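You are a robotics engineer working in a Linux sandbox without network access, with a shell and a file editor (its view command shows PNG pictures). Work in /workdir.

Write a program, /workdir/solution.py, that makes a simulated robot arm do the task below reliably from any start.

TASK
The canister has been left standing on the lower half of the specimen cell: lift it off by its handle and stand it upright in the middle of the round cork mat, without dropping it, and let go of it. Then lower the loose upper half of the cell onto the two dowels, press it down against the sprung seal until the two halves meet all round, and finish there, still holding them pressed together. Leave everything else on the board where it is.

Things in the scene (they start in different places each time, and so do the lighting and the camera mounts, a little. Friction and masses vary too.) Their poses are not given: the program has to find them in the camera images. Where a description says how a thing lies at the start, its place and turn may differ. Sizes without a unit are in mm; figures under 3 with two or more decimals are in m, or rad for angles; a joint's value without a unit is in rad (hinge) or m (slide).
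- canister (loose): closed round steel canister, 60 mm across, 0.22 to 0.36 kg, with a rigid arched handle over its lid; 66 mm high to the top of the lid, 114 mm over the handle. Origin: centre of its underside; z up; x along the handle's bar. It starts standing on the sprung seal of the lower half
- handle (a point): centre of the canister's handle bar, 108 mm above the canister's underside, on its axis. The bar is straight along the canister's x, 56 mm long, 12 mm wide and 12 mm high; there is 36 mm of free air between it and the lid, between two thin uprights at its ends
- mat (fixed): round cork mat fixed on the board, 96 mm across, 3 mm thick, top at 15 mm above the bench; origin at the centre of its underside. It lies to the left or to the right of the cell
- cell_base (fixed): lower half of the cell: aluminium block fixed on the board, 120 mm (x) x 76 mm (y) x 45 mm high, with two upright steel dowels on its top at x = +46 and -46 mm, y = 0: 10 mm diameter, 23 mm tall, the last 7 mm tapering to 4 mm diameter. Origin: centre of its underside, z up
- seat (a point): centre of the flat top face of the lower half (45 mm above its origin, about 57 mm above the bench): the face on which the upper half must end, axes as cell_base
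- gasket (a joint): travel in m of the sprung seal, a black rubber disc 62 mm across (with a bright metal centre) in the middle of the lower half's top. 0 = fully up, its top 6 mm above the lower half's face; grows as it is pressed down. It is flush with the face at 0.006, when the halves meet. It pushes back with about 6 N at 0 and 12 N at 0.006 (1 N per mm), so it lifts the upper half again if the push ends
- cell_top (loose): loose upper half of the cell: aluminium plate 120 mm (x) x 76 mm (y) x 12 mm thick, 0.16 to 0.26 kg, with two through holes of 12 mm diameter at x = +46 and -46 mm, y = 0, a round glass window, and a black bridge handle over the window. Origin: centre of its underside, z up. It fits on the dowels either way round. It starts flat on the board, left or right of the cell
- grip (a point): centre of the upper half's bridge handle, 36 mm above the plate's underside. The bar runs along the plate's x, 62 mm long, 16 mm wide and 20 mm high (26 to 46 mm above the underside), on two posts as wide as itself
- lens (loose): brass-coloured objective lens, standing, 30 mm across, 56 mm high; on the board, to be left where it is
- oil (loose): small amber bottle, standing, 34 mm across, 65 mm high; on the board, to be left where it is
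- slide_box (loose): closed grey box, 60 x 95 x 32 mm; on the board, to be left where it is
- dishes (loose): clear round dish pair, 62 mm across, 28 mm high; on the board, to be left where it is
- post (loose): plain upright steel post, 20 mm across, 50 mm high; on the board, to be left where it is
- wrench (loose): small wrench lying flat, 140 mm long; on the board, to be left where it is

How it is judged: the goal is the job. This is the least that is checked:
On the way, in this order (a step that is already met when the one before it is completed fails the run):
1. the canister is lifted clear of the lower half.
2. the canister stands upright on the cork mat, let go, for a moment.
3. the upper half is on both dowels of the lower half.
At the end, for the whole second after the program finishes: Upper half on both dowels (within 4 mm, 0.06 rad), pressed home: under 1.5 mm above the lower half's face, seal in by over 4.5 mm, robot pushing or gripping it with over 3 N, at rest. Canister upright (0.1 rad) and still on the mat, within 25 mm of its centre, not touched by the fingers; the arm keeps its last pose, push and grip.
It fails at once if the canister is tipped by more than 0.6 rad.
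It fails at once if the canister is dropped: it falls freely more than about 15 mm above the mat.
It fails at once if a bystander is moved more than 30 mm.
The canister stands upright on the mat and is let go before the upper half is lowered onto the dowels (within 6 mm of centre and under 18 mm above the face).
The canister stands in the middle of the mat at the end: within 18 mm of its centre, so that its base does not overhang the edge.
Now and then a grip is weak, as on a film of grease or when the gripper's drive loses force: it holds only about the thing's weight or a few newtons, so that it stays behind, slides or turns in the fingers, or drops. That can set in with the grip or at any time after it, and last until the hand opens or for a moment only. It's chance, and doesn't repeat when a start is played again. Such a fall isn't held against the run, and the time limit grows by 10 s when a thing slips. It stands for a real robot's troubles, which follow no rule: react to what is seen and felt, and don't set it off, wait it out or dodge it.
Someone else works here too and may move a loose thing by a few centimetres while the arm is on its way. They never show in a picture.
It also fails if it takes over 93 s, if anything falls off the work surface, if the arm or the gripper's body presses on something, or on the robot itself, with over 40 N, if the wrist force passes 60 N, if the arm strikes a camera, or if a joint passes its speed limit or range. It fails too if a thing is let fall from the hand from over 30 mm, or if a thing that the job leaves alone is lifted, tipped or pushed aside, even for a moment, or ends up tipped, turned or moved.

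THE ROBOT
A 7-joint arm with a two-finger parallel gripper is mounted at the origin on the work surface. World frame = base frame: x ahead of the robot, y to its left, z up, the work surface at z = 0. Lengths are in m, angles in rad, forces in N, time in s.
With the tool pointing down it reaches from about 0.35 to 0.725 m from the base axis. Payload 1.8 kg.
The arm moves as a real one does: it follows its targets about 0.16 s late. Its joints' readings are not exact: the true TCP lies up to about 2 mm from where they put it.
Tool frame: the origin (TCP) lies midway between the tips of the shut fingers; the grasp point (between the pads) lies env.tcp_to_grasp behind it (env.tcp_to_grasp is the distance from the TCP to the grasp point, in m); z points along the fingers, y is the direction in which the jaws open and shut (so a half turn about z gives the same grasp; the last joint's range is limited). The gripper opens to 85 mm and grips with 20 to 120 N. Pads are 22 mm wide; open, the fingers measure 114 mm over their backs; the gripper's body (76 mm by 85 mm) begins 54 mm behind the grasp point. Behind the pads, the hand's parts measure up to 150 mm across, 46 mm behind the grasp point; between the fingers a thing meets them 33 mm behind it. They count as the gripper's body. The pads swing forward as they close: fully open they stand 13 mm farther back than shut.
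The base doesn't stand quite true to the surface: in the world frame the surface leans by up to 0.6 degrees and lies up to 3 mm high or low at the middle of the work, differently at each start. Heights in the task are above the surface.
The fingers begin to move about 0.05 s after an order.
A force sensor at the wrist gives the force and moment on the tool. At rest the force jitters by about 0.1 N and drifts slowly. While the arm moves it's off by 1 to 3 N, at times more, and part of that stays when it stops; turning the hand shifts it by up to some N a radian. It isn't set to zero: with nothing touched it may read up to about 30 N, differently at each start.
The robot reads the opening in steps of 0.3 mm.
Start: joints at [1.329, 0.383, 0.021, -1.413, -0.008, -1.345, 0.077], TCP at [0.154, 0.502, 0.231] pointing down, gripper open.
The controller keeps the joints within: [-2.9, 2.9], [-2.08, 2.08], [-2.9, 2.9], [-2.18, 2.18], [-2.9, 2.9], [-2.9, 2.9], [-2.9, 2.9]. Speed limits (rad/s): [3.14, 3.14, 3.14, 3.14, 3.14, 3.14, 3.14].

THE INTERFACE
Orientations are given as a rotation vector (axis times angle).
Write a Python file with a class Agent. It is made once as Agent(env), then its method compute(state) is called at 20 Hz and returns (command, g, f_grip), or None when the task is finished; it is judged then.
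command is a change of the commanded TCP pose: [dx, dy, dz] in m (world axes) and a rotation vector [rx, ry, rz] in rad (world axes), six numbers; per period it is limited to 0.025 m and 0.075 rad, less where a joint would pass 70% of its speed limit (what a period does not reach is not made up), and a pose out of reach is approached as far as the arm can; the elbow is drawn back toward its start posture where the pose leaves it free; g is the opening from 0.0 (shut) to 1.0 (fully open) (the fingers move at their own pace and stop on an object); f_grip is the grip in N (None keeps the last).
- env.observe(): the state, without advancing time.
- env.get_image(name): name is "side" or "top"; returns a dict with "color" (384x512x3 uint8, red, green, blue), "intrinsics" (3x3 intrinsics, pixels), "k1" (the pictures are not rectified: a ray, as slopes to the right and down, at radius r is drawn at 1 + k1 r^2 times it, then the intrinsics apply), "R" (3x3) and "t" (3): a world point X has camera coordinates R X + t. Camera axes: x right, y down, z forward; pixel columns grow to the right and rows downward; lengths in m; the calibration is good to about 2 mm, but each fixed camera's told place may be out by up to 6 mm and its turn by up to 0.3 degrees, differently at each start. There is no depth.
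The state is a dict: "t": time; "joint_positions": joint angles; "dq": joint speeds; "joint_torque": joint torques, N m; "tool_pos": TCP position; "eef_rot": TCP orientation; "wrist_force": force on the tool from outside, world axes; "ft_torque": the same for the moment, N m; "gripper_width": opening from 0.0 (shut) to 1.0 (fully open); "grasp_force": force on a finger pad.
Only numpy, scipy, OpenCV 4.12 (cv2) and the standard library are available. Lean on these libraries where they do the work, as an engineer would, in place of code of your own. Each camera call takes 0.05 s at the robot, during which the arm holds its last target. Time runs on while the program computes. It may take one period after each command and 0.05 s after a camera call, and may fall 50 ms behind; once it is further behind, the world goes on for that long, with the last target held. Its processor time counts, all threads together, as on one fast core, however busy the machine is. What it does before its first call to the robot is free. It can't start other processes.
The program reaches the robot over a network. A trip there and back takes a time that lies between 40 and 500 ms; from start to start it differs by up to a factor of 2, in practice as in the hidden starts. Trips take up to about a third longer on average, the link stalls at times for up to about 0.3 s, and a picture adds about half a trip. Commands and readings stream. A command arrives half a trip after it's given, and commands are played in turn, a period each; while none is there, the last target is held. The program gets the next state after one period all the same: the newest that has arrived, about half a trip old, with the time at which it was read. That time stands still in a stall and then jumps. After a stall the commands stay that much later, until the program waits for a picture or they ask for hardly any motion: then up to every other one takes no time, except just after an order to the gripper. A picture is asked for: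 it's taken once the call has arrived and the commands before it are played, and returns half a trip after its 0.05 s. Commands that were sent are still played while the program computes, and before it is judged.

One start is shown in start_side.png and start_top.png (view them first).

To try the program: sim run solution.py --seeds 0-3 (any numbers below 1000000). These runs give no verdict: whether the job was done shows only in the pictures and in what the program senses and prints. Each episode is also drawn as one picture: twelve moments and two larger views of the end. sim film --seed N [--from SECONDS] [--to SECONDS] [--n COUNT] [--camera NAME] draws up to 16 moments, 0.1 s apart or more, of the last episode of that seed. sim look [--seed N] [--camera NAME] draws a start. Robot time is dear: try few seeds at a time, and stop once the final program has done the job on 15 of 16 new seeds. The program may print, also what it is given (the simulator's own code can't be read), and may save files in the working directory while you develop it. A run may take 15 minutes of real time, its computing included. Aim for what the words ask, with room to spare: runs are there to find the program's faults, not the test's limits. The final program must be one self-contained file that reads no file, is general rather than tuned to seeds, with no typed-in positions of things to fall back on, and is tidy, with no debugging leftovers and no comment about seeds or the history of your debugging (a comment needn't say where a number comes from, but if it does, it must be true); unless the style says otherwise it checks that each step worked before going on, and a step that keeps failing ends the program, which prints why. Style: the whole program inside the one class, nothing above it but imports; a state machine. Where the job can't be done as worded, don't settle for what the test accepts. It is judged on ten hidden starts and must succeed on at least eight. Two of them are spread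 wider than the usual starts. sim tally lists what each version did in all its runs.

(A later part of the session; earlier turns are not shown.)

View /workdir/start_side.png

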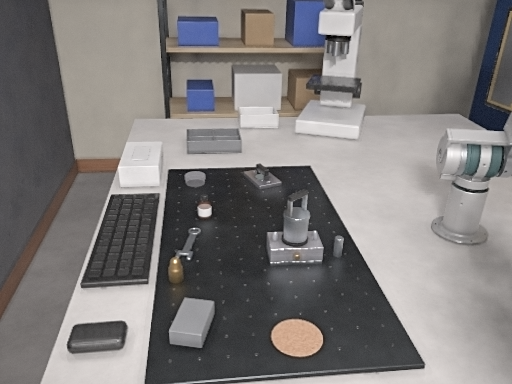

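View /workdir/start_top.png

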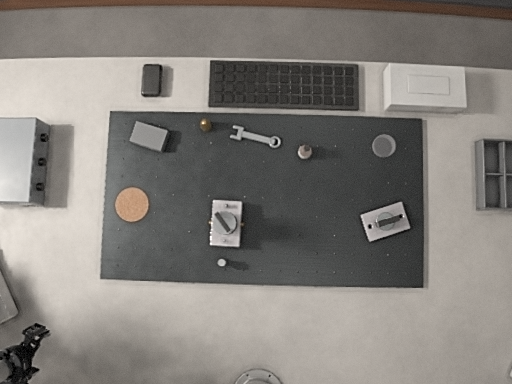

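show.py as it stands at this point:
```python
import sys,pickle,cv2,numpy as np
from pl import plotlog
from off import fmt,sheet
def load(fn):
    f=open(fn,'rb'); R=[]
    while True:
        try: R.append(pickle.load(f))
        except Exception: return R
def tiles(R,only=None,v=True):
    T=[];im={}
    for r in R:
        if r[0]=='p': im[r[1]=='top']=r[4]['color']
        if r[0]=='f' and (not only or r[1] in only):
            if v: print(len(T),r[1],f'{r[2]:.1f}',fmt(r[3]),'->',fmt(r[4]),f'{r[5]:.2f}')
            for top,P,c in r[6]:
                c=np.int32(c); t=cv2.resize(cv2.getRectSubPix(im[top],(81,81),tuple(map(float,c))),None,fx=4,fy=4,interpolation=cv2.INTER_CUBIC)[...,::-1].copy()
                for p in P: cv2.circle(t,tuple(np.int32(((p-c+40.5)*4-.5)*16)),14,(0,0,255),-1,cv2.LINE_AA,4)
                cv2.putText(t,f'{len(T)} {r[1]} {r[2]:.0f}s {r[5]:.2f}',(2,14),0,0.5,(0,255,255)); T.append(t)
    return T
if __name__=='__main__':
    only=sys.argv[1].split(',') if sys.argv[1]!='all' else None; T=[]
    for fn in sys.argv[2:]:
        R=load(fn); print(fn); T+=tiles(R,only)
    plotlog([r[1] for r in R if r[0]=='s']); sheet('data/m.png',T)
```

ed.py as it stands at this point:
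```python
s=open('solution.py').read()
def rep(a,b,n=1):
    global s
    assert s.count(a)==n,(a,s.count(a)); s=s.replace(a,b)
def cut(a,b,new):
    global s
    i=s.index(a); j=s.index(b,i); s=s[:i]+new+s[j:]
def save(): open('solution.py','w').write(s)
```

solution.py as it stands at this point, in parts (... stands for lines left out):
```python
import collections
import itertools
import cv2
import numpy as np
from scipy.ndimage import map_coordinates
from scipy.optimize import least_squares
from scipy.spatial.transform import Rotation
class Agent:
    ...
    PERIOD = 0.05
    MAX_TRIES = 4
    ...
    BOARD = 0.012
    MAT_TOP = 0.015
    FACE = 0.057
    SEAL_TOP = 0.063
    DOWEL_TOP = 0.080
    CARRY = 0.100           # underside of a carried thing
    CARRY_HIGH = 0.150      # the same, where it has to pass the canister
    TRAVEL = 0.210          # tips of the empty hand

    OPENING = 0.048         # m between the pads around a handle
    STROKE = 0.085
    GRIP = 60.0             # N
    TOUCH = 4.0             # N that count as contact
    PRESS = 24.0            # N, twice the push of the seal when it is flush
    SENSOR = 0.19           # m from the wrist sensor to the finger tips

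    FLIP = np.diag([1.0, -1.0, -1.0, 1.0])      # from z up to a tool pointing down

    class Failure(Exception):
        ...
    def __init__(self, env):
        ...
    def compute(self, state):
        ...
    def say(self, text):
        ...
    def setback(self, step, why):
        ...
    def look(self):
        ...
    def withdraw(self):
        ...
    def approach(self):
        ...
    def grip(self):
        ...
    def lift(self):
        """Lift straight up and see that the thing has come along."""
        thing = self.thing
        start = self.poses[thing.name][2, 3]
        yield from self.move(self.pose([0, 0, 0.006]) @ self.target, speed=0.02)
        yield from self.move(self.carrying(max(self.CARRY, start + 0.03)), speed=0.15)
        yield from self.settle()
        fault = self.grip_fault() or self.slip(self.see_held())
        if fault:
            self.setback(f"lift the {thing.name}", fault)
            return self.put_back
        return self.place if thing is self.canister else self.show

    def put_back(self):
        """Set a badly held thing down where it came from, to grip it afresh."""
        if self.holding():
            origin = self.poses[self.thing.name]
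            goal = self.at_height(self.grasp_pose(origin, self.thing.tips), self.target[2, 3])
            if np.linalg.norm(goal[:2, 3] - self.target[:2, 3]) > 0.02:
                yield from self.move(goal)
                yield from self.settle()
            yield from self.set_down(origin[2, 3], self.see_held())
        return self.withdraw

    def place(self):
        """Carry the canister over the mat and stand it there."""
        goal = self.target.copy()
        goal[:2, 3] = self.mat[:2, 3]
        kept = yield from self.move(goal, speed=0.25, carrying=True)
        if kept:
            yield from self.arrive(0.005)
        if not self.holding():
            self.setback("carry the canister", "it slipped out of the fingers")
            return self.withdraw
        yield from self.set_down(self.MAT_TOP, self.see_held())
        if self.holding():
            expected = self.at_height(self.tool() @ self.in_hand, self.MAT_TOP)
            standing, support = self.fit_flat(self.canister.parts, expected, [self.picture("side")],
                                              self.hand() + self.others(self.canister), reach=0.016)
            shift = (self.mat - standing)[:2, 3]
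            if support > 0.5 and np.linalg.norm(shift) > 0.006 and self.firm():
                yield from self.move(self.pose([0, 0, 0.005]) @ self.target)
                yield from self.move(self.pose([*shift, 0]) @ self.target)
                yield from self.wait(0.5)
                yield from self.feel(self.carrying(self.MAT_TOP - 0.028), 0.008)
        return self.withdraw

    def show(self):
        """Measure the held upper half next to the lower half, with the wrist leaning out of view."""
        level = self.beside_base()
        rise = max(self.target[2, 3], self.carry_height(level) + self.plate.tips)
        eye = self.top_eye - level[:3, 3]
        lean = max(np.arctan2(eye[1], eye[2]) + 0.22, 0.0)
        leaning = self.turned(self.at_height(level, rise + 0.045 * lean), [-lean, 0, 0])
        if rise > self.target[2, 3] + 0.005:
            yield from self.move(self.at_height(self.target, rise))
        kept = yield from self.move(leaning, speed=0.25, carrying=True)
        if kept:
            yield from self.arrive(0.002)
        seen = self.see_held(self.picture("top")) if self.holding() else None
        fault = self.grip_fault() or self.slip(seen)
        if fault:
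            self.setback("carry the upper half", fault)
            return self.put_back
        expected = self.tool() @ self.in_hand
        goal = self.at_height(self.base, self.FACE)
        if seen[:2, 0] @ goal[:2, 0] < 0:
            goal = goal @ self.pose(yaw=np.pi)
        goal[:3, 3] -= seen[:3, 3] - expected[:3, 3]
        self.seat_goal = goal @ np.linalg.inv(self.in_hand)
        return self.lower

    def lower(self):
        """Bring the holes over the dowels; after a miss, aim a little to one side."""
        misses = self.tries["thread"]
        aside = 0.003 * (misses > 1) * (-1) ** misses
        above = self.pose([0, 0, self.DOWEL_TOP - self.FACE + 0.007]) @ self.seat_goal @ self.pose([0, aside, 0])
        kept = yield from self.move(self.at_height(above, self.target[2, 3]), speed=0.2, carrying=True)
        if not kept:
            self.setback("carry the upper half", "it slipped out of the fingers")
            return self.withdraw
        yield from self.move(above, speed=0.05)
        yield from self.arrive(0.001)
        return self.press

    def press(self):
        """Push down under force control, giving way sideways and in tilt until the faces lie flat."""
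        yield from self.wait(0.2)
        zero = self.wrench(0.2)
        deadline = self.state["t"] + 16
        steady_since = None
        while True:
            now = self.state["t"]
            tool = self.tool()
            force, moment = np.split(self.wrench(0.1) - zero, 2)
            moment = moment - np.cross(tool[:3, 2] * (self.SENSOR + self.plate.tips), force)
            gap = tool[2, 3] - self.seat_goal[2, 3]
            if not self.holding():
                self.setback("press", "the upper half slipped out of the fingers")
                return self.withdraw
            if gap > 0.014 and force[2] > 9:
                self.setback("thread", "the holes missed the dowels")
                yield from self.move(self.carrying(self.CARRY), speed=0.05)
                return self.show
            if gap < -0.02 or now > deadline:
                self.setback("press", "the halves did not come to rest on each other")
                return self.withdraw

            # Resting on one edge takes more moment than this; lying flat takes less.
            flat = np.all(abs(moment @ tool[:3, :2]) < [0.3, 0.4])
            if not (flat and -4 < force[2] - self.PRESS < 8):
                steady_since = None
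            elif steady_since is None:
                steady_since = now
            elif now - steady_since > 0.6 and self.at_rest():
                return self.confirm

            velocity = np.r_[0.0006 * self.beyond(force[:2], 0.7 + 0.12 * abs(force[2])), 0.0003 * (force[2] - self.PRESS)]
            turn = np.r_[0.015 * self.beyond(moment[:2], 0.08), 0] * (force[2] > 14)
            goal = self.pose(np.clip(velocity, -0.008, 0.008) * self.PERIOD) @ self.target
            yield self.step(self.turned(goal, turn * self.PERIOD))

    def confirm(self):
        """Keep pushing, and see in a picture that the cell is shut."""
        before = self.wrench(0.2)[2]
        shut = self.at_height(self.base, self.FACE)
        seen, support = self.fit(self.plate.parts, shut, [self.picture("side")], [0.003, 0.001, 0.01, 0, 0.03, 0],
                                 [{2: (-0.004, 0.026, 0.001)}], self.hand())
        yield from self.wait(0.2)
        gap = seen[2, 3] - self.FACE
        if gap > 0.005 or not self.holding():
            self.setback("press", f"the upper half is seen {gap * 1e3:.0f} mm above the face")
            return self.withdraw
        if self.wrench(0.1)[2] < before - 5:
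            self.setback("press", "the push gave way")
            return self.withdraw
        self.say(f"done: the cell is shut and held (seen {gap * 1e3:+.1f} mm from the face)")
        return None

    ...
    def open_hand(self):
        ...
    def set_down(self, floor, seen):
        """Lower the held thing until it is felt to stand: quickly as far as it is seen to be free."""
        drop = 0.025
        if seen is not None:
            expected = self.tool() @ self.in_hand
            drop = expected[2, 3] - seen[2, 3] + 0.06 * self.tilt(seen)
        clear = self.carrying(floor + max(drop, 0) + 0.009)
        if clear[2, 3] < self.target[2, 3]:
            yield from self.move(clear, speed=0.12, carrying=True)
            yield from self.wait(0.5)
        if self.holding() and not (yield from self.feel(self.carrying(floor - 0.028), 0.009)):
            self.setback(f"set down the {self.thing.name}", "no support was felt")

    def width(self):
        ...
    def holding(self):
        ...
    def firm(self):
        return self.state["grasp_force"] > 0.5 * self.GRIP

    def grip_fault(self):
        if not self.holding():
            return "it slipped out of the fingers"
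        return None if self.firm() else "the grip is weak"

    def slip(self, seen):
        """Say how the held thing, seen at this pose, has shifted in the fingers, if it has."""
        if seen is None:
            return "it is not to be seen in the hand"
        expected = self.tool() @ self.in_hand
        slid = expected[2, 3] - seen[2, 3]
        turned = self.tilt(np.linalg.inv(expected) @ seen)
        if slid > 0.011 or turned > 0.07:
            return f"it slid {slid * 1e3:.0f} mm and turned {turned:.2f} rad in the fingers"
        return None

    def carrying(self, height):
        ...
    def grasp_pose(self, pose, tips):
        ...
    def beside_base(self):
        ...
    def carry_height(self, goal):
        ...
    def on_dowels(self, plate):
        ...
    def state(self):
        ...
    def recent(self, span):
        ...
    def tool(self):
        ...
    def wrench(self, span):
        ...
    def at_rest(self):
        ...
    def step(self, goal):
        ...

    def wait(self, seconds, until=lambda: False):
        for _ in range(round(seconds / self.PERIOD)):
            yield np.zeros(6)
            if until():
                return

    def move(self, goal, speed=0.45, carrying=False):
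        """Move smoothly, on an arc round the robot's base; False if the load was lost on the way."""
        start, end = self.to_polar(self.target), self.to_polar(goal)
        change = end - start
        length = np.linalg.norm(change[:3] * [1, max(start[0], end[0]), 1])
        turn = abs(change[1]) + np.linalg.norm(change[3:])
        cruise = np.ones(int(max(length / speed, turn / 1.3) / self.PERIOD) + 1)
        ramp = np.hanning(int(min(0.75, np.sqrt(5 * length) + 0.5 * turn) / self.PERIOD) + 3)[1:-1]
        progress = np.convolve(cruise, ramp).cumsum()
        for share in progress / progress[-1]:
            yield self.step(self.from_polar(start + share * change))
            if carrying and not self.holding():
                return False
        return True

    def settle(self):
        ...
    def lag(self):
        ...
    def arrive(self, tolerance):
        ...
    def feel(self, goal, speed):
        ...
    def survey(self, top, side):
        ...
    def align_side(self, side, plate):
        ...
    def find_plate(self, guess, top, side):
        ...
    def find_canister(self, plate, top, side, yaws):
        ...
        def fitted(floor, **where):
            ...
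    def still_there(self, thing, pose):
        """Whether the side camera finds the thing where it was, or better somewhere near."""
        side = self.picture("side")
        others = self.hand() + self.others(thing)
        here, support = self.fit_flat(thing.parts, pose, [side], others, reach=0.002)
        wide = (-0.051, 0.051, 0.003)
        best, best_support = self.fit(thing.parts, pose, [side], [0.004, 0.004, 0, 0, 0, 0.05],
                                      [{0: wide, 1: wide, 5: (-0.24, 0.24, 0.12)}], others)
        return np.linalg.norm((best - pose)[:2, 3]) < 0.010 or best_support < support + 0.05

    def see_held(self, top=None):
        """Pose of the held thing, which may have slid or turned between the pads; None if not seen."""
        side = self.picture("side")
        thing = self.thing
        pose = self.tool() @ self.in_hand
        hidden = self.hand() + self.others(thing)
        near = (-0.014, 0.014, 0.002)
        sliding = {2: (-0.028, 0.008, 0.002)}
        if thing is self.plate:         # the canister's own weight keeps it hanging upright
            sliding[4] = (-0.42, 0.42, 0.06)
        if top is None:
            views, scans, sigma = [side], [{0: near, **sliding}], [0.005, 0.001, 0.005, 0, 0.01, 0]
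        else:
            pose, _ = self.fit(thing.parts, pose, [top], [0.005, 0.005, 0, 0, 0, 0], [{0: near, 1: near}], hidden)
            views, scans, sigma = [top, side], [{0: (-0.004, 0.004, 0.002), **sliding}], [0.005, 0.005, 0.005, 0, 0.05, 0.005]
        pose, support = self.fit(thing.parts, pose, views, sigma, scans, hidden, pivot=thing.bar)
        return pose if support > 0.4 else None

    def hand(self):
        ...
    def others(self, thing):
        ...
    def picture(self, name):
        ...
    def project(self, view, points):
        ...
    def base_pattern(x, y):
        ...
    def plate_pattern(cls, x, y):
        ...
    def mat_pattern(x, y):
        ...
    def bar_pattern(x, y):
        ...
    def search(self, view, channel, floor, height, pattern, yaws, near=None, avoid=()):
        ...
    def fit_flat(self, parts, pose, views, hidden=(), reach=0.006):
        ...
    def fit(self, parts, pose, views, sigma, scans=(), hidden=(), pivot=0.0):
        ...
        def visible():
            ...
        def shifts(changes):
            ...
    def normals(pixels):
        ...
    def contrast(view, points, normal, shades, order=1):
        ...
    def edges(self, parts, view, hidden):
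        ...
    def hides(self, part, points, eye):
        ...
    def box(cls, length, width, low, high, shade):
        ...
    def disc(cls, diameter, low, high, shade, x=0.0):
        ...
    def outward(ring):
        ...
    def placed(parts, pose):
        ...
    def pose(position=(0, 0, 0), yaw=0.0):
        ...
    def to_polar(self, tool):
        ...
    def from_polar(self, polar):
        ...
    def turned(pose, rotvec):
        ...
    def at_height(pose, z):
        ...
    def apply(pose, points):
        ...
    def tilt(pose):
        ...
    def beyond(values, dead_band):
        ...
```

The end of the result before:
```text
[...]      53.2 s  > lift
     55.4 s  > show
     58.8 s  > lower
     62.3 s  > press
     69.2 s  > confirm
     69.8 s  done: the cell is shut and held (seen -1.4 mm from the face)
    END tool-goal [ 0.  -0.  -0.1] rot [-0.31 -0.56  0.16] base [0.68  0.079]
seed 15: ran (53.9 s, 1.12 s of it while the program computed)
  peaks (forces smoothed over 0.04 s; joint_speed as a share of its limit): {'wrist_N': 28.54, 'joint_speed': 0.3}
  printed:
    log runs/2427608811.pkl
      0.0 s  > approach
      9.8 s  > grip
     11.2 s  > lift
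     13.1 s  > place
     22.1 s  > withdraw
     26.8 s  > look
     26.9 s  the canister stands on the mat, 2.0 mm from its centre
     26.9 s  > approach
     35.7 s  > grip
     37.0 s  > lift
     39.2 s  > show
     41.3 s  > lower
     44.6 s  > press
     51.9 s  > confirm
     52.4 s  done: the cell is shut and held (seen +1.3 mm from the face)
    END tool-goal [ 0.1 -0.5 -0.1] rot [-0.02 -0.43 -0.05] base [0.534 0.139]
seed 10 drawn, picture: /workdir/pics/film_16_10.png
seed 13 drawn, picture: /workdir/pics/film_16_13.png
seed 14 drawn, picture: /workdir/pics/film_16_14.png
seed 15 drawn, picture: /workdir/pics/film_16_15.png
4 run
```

```bash
cd /workdir; python3 show.py approach,lift,put_back,show,confirm runs/2427641700.pkl runs/2427637413.pkl; cp data/pl.png data/pl0.png; cp data/m.png data/m2.png;  python3 show.py confirm runs/2427641700.pkl >/dev/null
```

View /workdir/data/m2.png

View /workdir/data/pl.png

View /workdir/data/pl0.png

```text
runs/2427641700.pkl
0 approach 6.7 [680.2  79.5  63. ] [ 0.   0.  36.4] -> [679.6  78.8  63. ] [ 0.   0.  33.1] 0.57
1 approach 6.7 [680.2  79.5  63. ] [ 0.   0.  36.4] -> [679.5  78.   63. ] [ 0.   0.  31.5] 0.62
2 lift 14.3 [681.6  77.4 100.1] [-0.  -0.  36.4] -> [679.3  77.6  98.2] [-0.  -0.3 36.4] 0.74
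3 approach 33.3 [577.5 351.4  12. ] [ 0.   0.  52.2] -> [578.2 351.9  12. ] [ 0.   0.  52.8] 0.62
4 approach 33.3 [577.5 351.4  12. ] [ 0.   0.  52.2] -> [578.2 351.9  12. ] [ 0.   0.  52.8] 0.62
5 approach 48.4 [573.7 353.6  12. ] [ 0.   0.  52.1] -> [574.1 353.9  12. ] [ 0.  0. 53.] 0.68
6 approach 48.4 [573.7 353.6  12. ] [ 0.   0.  52.1] -> [574.1 353.9  12. ] [ 0.  0. 53.] 0.68
7 lift 55.4 [575.  352.8  99.8] [ 0.   0.  52.1] -> [571.3 352.7  96.9] [ 0.   0.3 52.1] 0.72
8 show 58.8 [637.7 200.2 103.6] [-4.2  1.4 18.7] -> [633.5 204.3 103.6] [-4.2  1.4 18.7] 0.93
9 show 58.8 [633.5 204.3 103.6] [-4.2  1.4 18.7] -> [633.6 204.4 101.6] [-4.2  1.9 18.6] 0.84
11 confirm 69.2 [679.5  78.7  57. ] [ 0.   0.  18.7] -> [679.2  78.6  55.6] [-0.   0.4 18.7] 0.55
runs/2427637413.pkl
0 approach 6.9 [672.  136.7  63. ] [  0.    0.  -49.9] -> [672.2 135.8  63. ] [  0.    0.  -50.3] 0.65
1 approach 6.9 [672.  136.7  63. ] [  0.    0.  -49.9] -> [672.4 135.9  63. ] [  0.    0.  -50.1] 0.67
2 lift 15.2 [672.1 134.6 100.1] [ -0.    0.  -49.9] -> [677.3 134.8  98.1] [ -0.    0.2 -49.9] 0.53
3 approach 34.5 [456.3 355.5  12. ] [  0.    0.  -92.5] -> [456.1 355.4  12. ] [  0.    0.  -93.3] 0.80
4 approach 34.5 [456.3 355.5  12. ] [  0.    0.  -92.5] -> [456.1 355.4  12. ] [  0.    0.  -93.3] 0.80
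5 lift 41.8 [455.3 355.7  99.8] [ 0.   0.  87.5] -> [460.1 359.7  96.8] [ 0.  -6.5 87.5] 0.72
6 put_back 41.8 [455.3 355.7  99.8] [ 0.   0.  87.5] -> [460.1 359.7  96.9] [ 0.  -6.4 87.5] 0.73
7 approach 55.6 [461.  355.9  12. ] [  0.    0.  -92.7] -> [460.7 356.6  12. ] [  0.    0.  -93.7] 0.75
8 approach 55.6 [461.  355.9  12. ] [  0.    0.  -92.7] -> [460.7 356.6  12. ] [  0.    0.  -93.7] 0.75
9 lift 62.8 [460.2 356.3  99.8] [ 0.1 -0.  87.3] -> [465.6 359.   99.1] [ 0.1 -4.  87.3] 0.80
10 show 67.2 [637.2 236.6 102. ] [ -2.4  -0.5 -12.4] -> [639.7 239.9 102. ] [ -2.4  -0.5 -12.4] 1.00
11 show 67.2 [639.7 239.9 102. ] [ -2.4  -0.5 -12.4] -> [639.4 239.8 102.2] [ -2.4  -1.2 -12.5] 0.96
13 confirm 80.2 [673.7 134.6  57. ] [  0.    0.  -12.5] -> [673.8 134.8  56.3] [  0.    0.2 -12.5] 0.65
```

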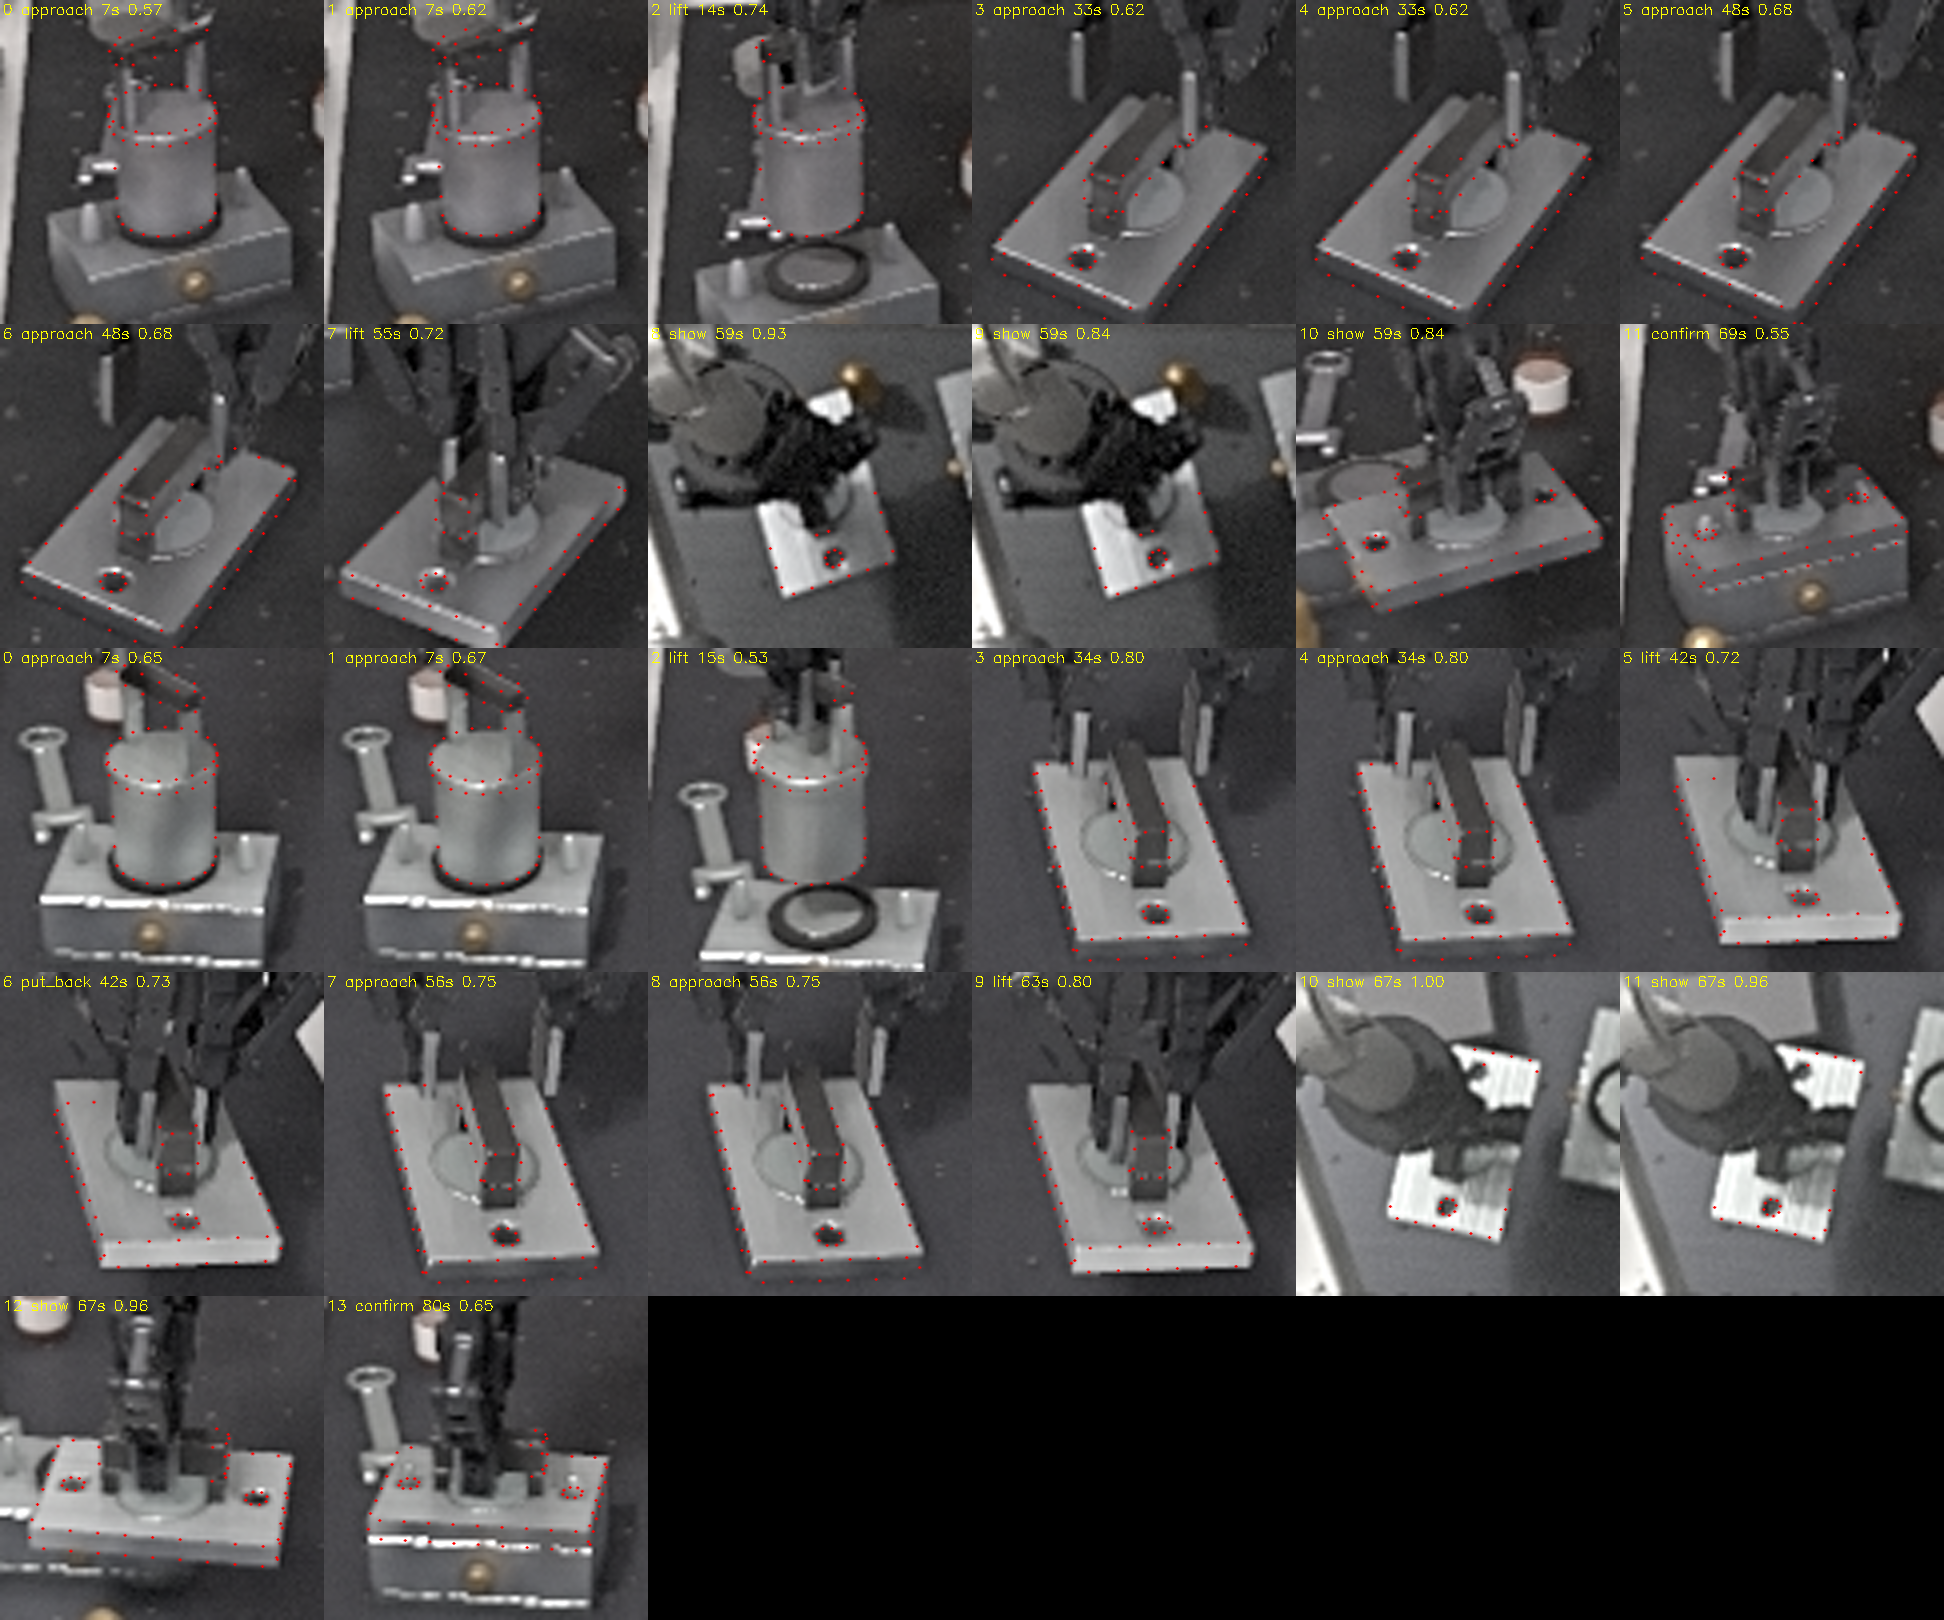

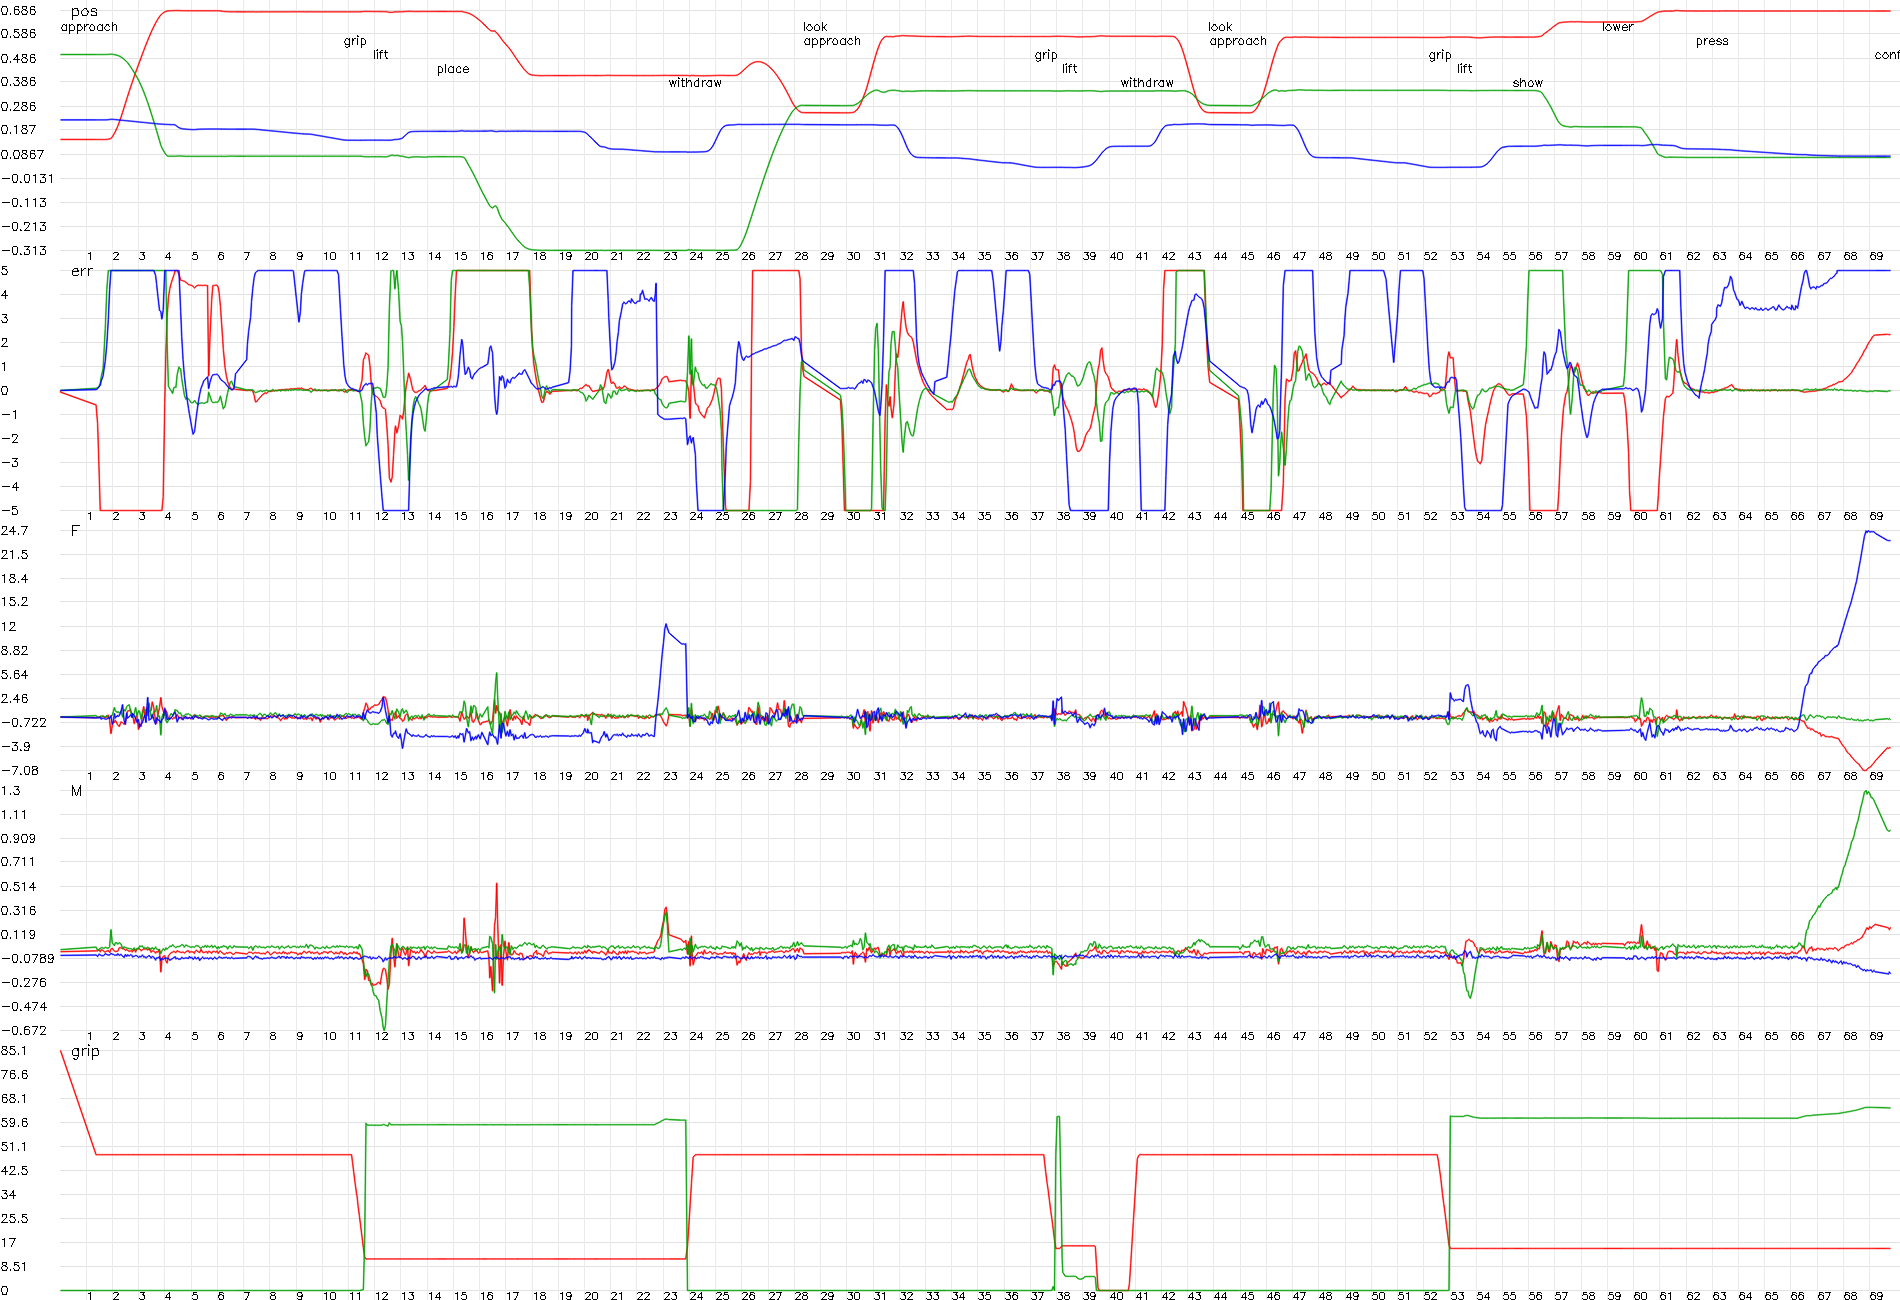

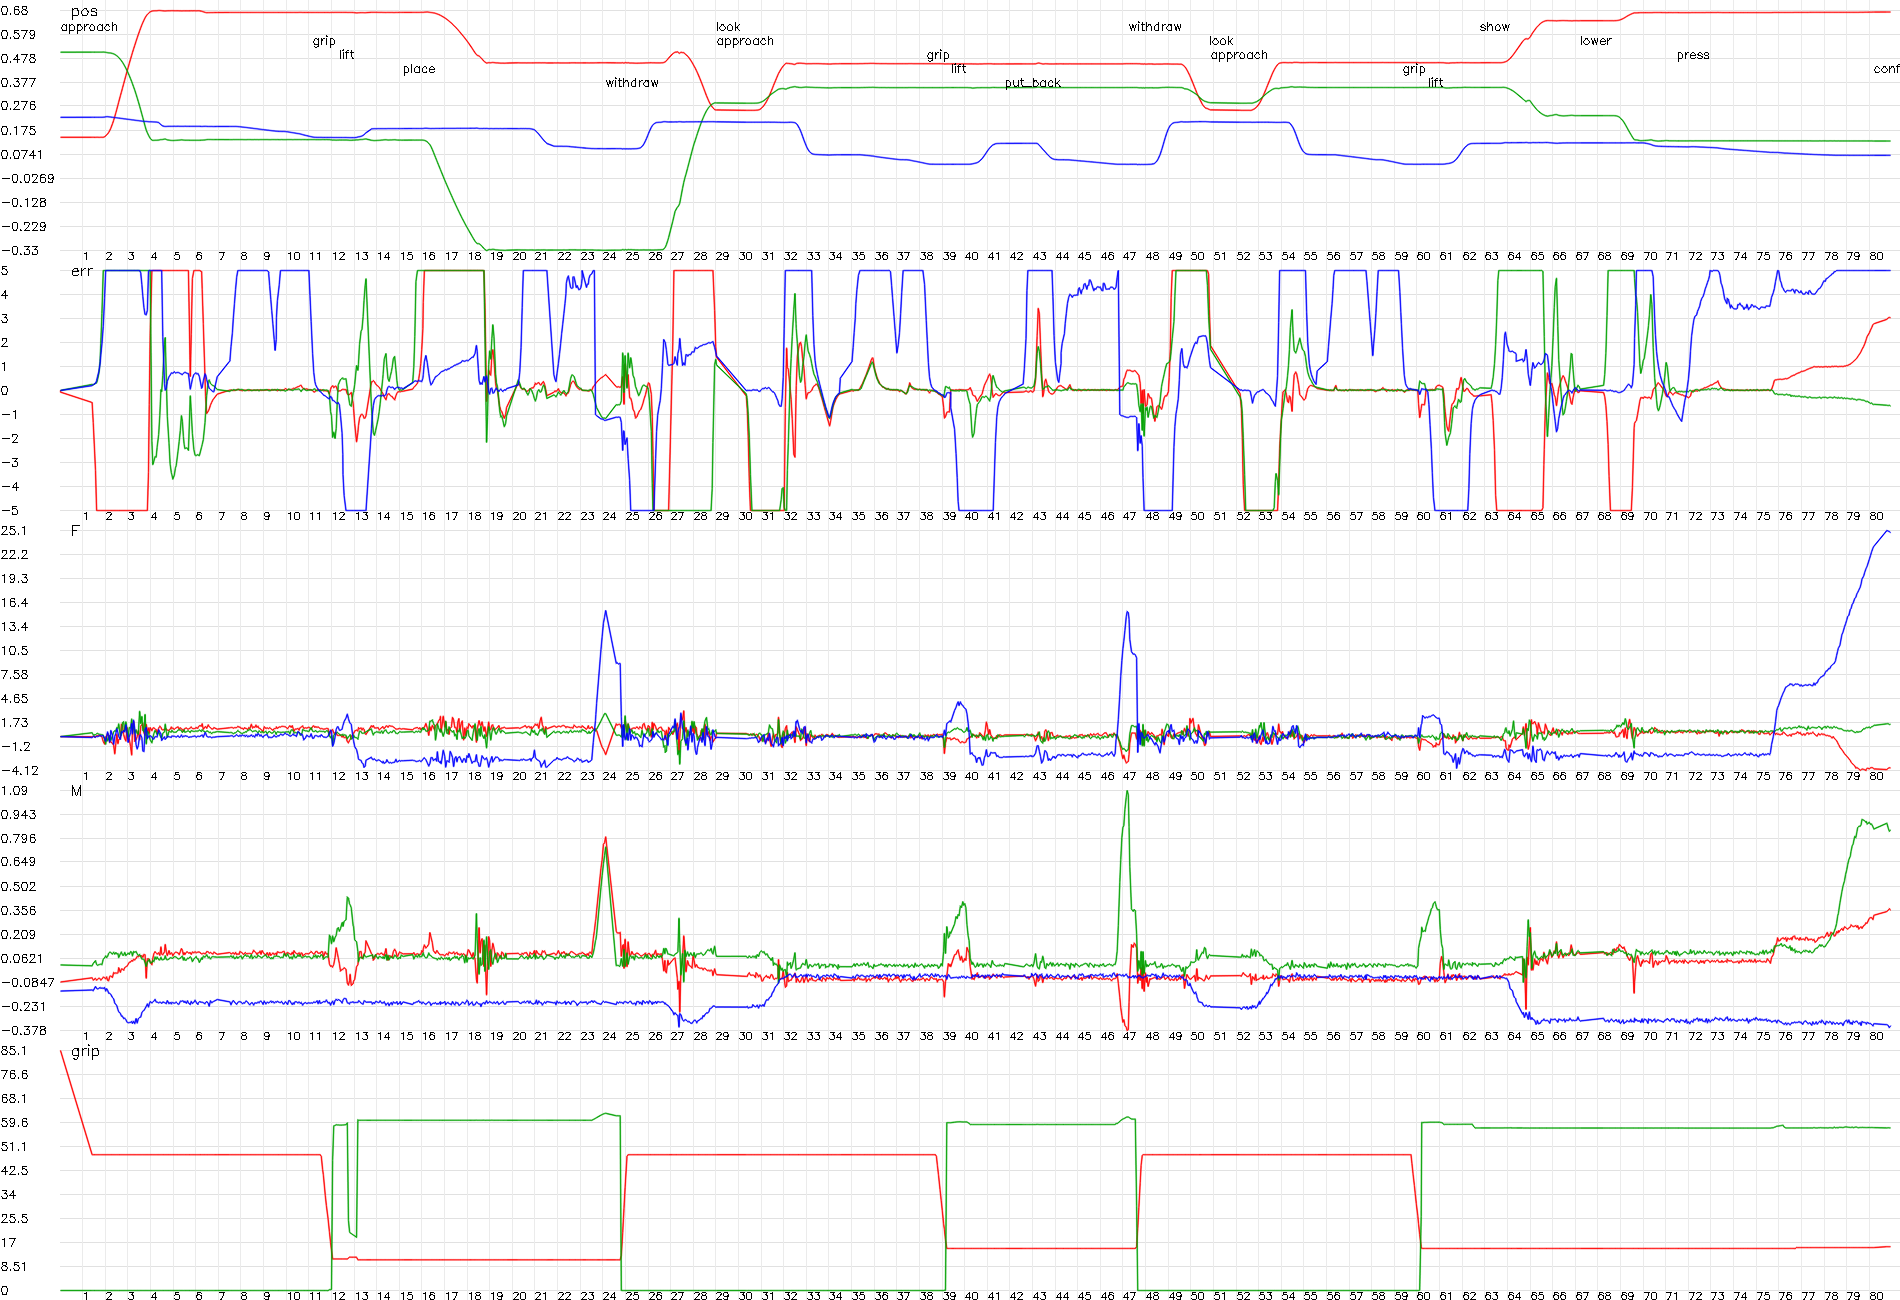

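```bash
cd /workdir; python3 - <<'E'
from ed import *
cut("        start = self.poses[thing.name][2, 3]\n","    def put_back",'''        goal = self.carrying(max(self.CARRY, self.poses[thing.name][2, 3] + 0.03))
        raised = ((yield from self.move(self.pose([0, 0, 0.006]) @ self.target, 0.02, as_long_as=self.firm))
                  and (yield from self.move(goal, 0.15, as_long_as=self.firm)))
        yield from self.settle()
        fault = self.grip_fault() or self.slip(self.see_held(), 0.15)
        if fault:
            self.setback(f"lift the {thing.name}", fault)
            return self.put_back
        if not raised:
            self.setback(f"lift the {thing.name}", "the grip weakened for a moment")
            return self.lift
        return self.place if thing is self.canister else self.show

''')
rep('''        kept = yield from self.move(goal, speed=0.25, carrying=True)
        if kept:
            yield from self.arrive(0.005)
''','''        if (yield from self.move(goal, 0.25, as_long_as=self.holding)):
            yield from self.move(self.carrying(self.MAT_TOP + self.MAX_SLIDE + 0.010), 0.2)
            yield from self.arrive(0.005)
''')
rep("drop = 0.025","drop = self.MAX_SLIDE")
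rep("floor - 0.028","floor - self.MAX_SLIDE",1)
rep("self.MAT_TOP - 0.028","self.MAT_TOP - self.MAX_SLIDE")
rep("2: (-0.028, 0.008, 0.002)","2: (-self.MAX_SLIDE, 0.008, 0.002)")
rep("    GRIP = 60.0 ","    MAX_SLIDE = 0.028       # m a handle can slide between the pads before it is out\n    GRIP = 60.0 ")
rep("self.move(leaning, speed=0.25, carrying=True)","self.move(leaning, 0.25, as_long_as=self.holding)")
rep("self.target[2, 3]), speed=0.2, carrying=True)","self.target[2, 3]), 0.2, as_long_as=self.holding)")
rep("self.move(clear, speed=0.12, carrying=True)","self.move(clear, 0.12, as_long_as=self.holding)")
rep("speed=0.05","0.05",2)
rep("speed=0.45, carrying=False","speed=0.45, as_long_as=lambda: True")
rep("False if the load was lost on the way.","False if the condition cut the move short.")
rep("if carrying and not self.holding():","if not as_long_as():")
rep("self.grip_fault() or self.slip(seen)\n","self.grip_fault() or self.slip(seen, 0.07)\n")
rep("def slip(self, seen):","def slip(self, seen, max_turn):")
rep("turned > 0.07","turned > max_turn")
cut("        if thing is self.plate:         # the","        if top is None:",'''        # The canister's weight keeps it upright, and a turn in the fingers shows only broadside on.
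        swing = max(abs(pose[0, 0]), 0.2) if thing is self.plate else 0.2
        if swing > 0.5:
            sliding[4] = (-0.42, 0.42, 0.06)
''')
rep("[0.005, 0.001, 0.005, 0, 0.01, 0]","[0.005, 0.001, 0.005, 0, 0.05 * swing ** 2, 0]")
rep("here, support = self.fit_flat","_, support = self.fit_flat")
rep("        yield from self.wait(0.2)\n        gap = seen","        yield from self.wait(0.2)\n        gap = seen")
rep("seen, support = self.fit(self.plate.parts, shut","seen, _ = self.fit(self.plate.parts, shut")
save()
E
cat > inj.py <<'E'
Logged = Agent
class Agent(Logged):
    hit=False
    def once(s,m):
        if MODE==m and not s.hit: s.hit=True; s.say('INJECT '+m); return True
    def lower(s):
        if s.once('miss'): s.seat_goal[:2,3]+=[0.004,0.007]
        if MODE=='tips' and not s.hit: s.seat_goal[:2,3]+=[0.003,0.009]
        if MODE=='edge' and not s.hit: s.seat_goal[:2,3]+=[0.02,0.025]
        return (yield from super().lower())
    def press(s):
        if MODE in('dowels','tips','edge') and s.once(MODE):
            yield from s.move(s.pose([0,0,-0.005])@s.target); yield from s.wait(.5)
            s.opening=0.03; yield from s.wait(1)
        return (yield from super().press())
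    def place(s):
        if s.once('board'):
            g=s.target.copy(); g[:2,3]=0.35*s.base[:2,3]+0.65*s.mat[:2,3]
            yield from s.move(g,.25); yield from s.move(s.carrying(0.022),.1); yield from s.wait(.6)
            s.opening=0.03; yield from s.wait(.6); return s.withdraw
        return (yield from super().place())
    def feel(s,goal,v):
        if s.thing is s.plate and s.once('bar'):
            d=s.pose(s.target[:3,1]*0.026); yield from s.move(d@s.target); yield from s.wait(.7); goal=d@goal
        return (yield from super().feel(goal,v))
    def grip(s):
        if s.thing is s.canister and s.once('shallow'):
            yield from s.move(s.pose([0,0,0.016])@s.target); yield from s.wait(.5)
        return (yield from super().grip())
E
cat > goi.sh <<'E'
(cat solution.py wrap.py; echo "MODE='$1'"; cat inj.py) > inj_$1.py; sim run inj_$1.py --seeds $2 | tee -a runs/out.txt
E
for m in "dowels 20" "tips 21" "board 22" "bar 23" "shallow 24" "miss 25"; do sh goi.sh $m; done
```

```text
seed 20: ran (79.58 s, 2.29 s of it while the program computed)
  peaks (forces smoothed over 0.04 s; joint_speed as a share of its limit): {'wrist_N': 33.76, 'joint_speed': 0.46}; upsets: ['cell_top was moved 26 mm at 30.4 s']
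  printed:
    log runs/2561129694.pkl
      0.0 s  > approach
     11.4 s  > grip
     12.6 s  > lift
     14.5 s  > place
     23.0 s  > withdraw
     27.8 s  > look
     27.8 s  the canister stands on the mat, 1.8 mm from its centre
     27.8 s  > approach
     33.0 s  approach the upper half: it has been moved
     33.0 s  > withdraw
     36.7 s  > look
     36.7 s  the canister stands on the mat, 1.8 mm from its centre
     36.7 s  > approach
     45.6 s  > grip
     46.8 s  > lift
     49.3 s  > show
     52.4 s  > lower
     56.5 s  INJECT dowels
     56.5 s  > press
     58.4 s  press: the upper half slipped out of the fingers
     58.4 s  > withdraw
     61.5 s  > look
     61.6 s  the canister stands on the mat, 1.8 mm from its centre
     61.6 s  > approach
     71.0 s  > grip
     72.2 s  > press
     77.4 s  > confirm
     78.0 s  done: the cell is shut and held (seen +1.3 mm from the face)
    END tool-goal [ 0.2 -0.3 -3. ] rot [ 0.75 -0.62  0.01] base [ 0.477 -0.119]
seed 20 drawn, picture: /workdir/pics/film_17_20.png
1 run
seed 21: ran (58.6 s, 3.27 s of it while the program computed)
  peaks (forces smoothed over 0.04 s; joint_speed as a share of its limit): {'wrist_N': 12.76, 'joint_speed': 0.29}
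  printed:
    log runs/2646817279.pkl
      0.0 s  > approach
     10.3 s  > grip
     11.6 s  > lift
     13.5 s  > place
     21.4 s  > withdraw
     26.4 s  > look
     26.4 s  the canister stands on the mat, 5.3 mm from its centre
     26.4 s  > approach
     35.7 s  > grip
     36.8 s  > lift
     39.1 s  > show
     42.6 s  > lower
     46.5 s  INJECT tips
     46.5 s  > press
     48.3 s  press: the upper half slipped out of the fingers
     48.3 s  > withdraw
     51.9 s  > look
     51.9 s  look: the upper half is not to be seen, or does not stand as it should
     53.2 s  look: the upper half is not to be seen, or does not stand as it should
     54.6 s  look: the upper half is not to be seen, or does not stand as it should
     55.9 s  giving up: 'look' failed 4 times, last because the upper half is not to be seen, or does not stand as it should
    END tool-goal [-333.2 -192.1  131.3] rot [-1.000e-02  1.000e-02 -2.671e+01] base [ 0.598 -0.104]
seed 21 drawn, picture: /workdir/pics/film_18_21.png
1 run
seed 22: ran (96.16 s, 2.39 s of it while the program computed)
  peaks (forces smoothed over 0.04 s; joint_speed as a share of its limit): {'wrist_N': 26.07, 'joint_speed': 0.33}
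  printed:
    log runs/2708376579.pkl
      0.0 s  > approach
     10.3 s  > grip
     11.5 s  > lift
     13.3 s  INJECT board
     13.3 s  > place
     18.1 s  > withdraw
     22.2 s  > look
     22.2 s  > approach
     32.5 s  > grip
     33.5 s  > lift
     34.1 s  lift the canister: the grip is weak
     34.1 s  > put_back
     37.2 s  > withdraw
     41.6 s  > look
     41.7 s  > approach
     52.2 s  > grip
     53.2 s  > lift
     55.5 s  > place
     62.3 s  > withdraw
     67.2 s  > look
     67.2 s  the canister stands on the mat, 0.5 mm from its centre
     67.2 s  > approach
     76.7 s  > grip
     77.7 s  > lift
     79.9 s  > show
     83.5 s  > lower
     86.8 s  > press
     94.2 s  > confirm
     94.7 s  done: the cell is shut and held (seen -0.7 mm from the face)
    END tool-goal [ 0.2 -0.1  0.2] rot [ 0.08 -0.15  0.06] base [0.463 0.022]
seed 22 drawn, picture: /workdir/pics/film_19_22.png
1 run
seed 23: ran (69.33 s, 1.47 s of it while the program computed)
  peaks (forces smoothed over 0.04 s; joint_speed as a share of its limit): {'wrist_N': 31.29, 'joint_speed': 0.3}; upsets: ['cell_top was moved 27 mm at 3.0 s']
  printed:
    log runs/2799108948.pkl
      0.0 s  > approach
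      9.9 s  > grip
     11.3 s  > lift
     13.1 s  > place
     24.2 s  > withdraw
     28.2 s  > look
     28.3 s  the canister stands on the mat, 6.6 mm from its centre
     28.3 s  > approach
     33.1 s  INJECT bar
     37.0 s  approach the upper half: the fingers met something
     37.0 s  > withdraw
     40.2 s  > look
     40.3 s  the canister stands on the mat, 6.7 mm from its centre
     40.3 s  > approach
     49.8 s  > grip
     51.1 s  > lift
     53.4 s  > show
     56.2 s  > lower
     60.0 s  > press
     67.2 s  > confirm
     67.8 s  done: the cell is shut and held (seen -0.9 mm from the face)
    END tool-goal [ 0.  -0.1 -0.6] rot [-0.2  -0.55  0.09] base [ 0.46  -0.005]
seed 23 drawn, picture: /workdir/pics/film_20_23.png
1 run
seed 24: ran (88.13 s, 1.97 s of it while the program computed)
  peaks (forces smoothed over 0.04 s; joint_speed as a share of its limit): {'wrist_N': 30.56, 'joint_speed': 0.32}; upsets: ['cell_top was moved 35 mm at 4.0 s']
  printed:
    log runs/2862536448.pkl
      0.0 s  > approach
     10.2 s  INJECT shallow
     10.2 s  > grip
     12.2 s  > lift
     13.8 s  lift the canister: it slid 22 mm and turned 0.00 rad in the fingers
     13.8 s  > put_back
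     17.8 s  > withdraw
     20.8 s  > look
     20.8 s  > approach
     28.8 s  > grip
     30.0 s  > lift
     32.0 s  > place
     40.4 s  > withdraw
     45.5 s  > look
     45.6 s  the canister stands on the mat, 4.0 mm from its centre
     45.6 s  > approach
     51.2 s  approach the upper half: it has been moved
     51.2 s  > withdraw
     55.1 s  > look
     55.2 s  the canister stands on the mat, 4.0 mm from its centre
     55.2 s  > approach
     63.9 s  > grip
     65.0 s  > lift
     67.3 s  > show
     71.0 s  > lower
     76.8 s  > press
     86.1 s  > confirm
     86.6 s  done: the cell is shut and held (seen -1.9 mm from the face)
    END tool-goal [-0.5 -1.6 -5.1] rot [ 0.32 -0.96 -0.08] base [ 0.483 -0.094]
seed 24 drawn, picture: /workdir/pics/film_21_24.png
1 run
seed 25: ran (64.15 s, 1.89 s of it while the program computed)
  peaks (forces smoothed over 0.04 s; joint_speed as a share of its limit): {'wrist_N': 24.61, 'joint_speed': 0.24}
  printed:
    log runs/2937824053.pkl
      0.0 s  > approach
     11.8 s  > grip
     13.2 s  > lift
     15.1 s  > place
     23.1 s  > withdraw
     28.0 s  > look
     28.1 s  the canister stands on the mat, 1.3 mm from its centre
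     28.1 s  > approach
     36.3 s  > grip
     37.4 s  > lift
     39.7 s  > show
     42.4 s  INJECT miss
     42.4 s  > lower
     46.5 s  > press
     48.4 s  thread: the holes missed the dowels
     49.3 s  > show
     51.5 s  > lower
     55.6 s  > press
     62.0 s  > confirm
     62.6 s  done: the cell is shut and held (seen +3.6 mm from the face)
    END tool-goal [0.7 0.8 0.8] rot [-0.1  -0.23 -0.04] base [ 0.524 -0.125]
seed 25 drawn, picture: /workdir/pics/film_22_25.png
1 run
```

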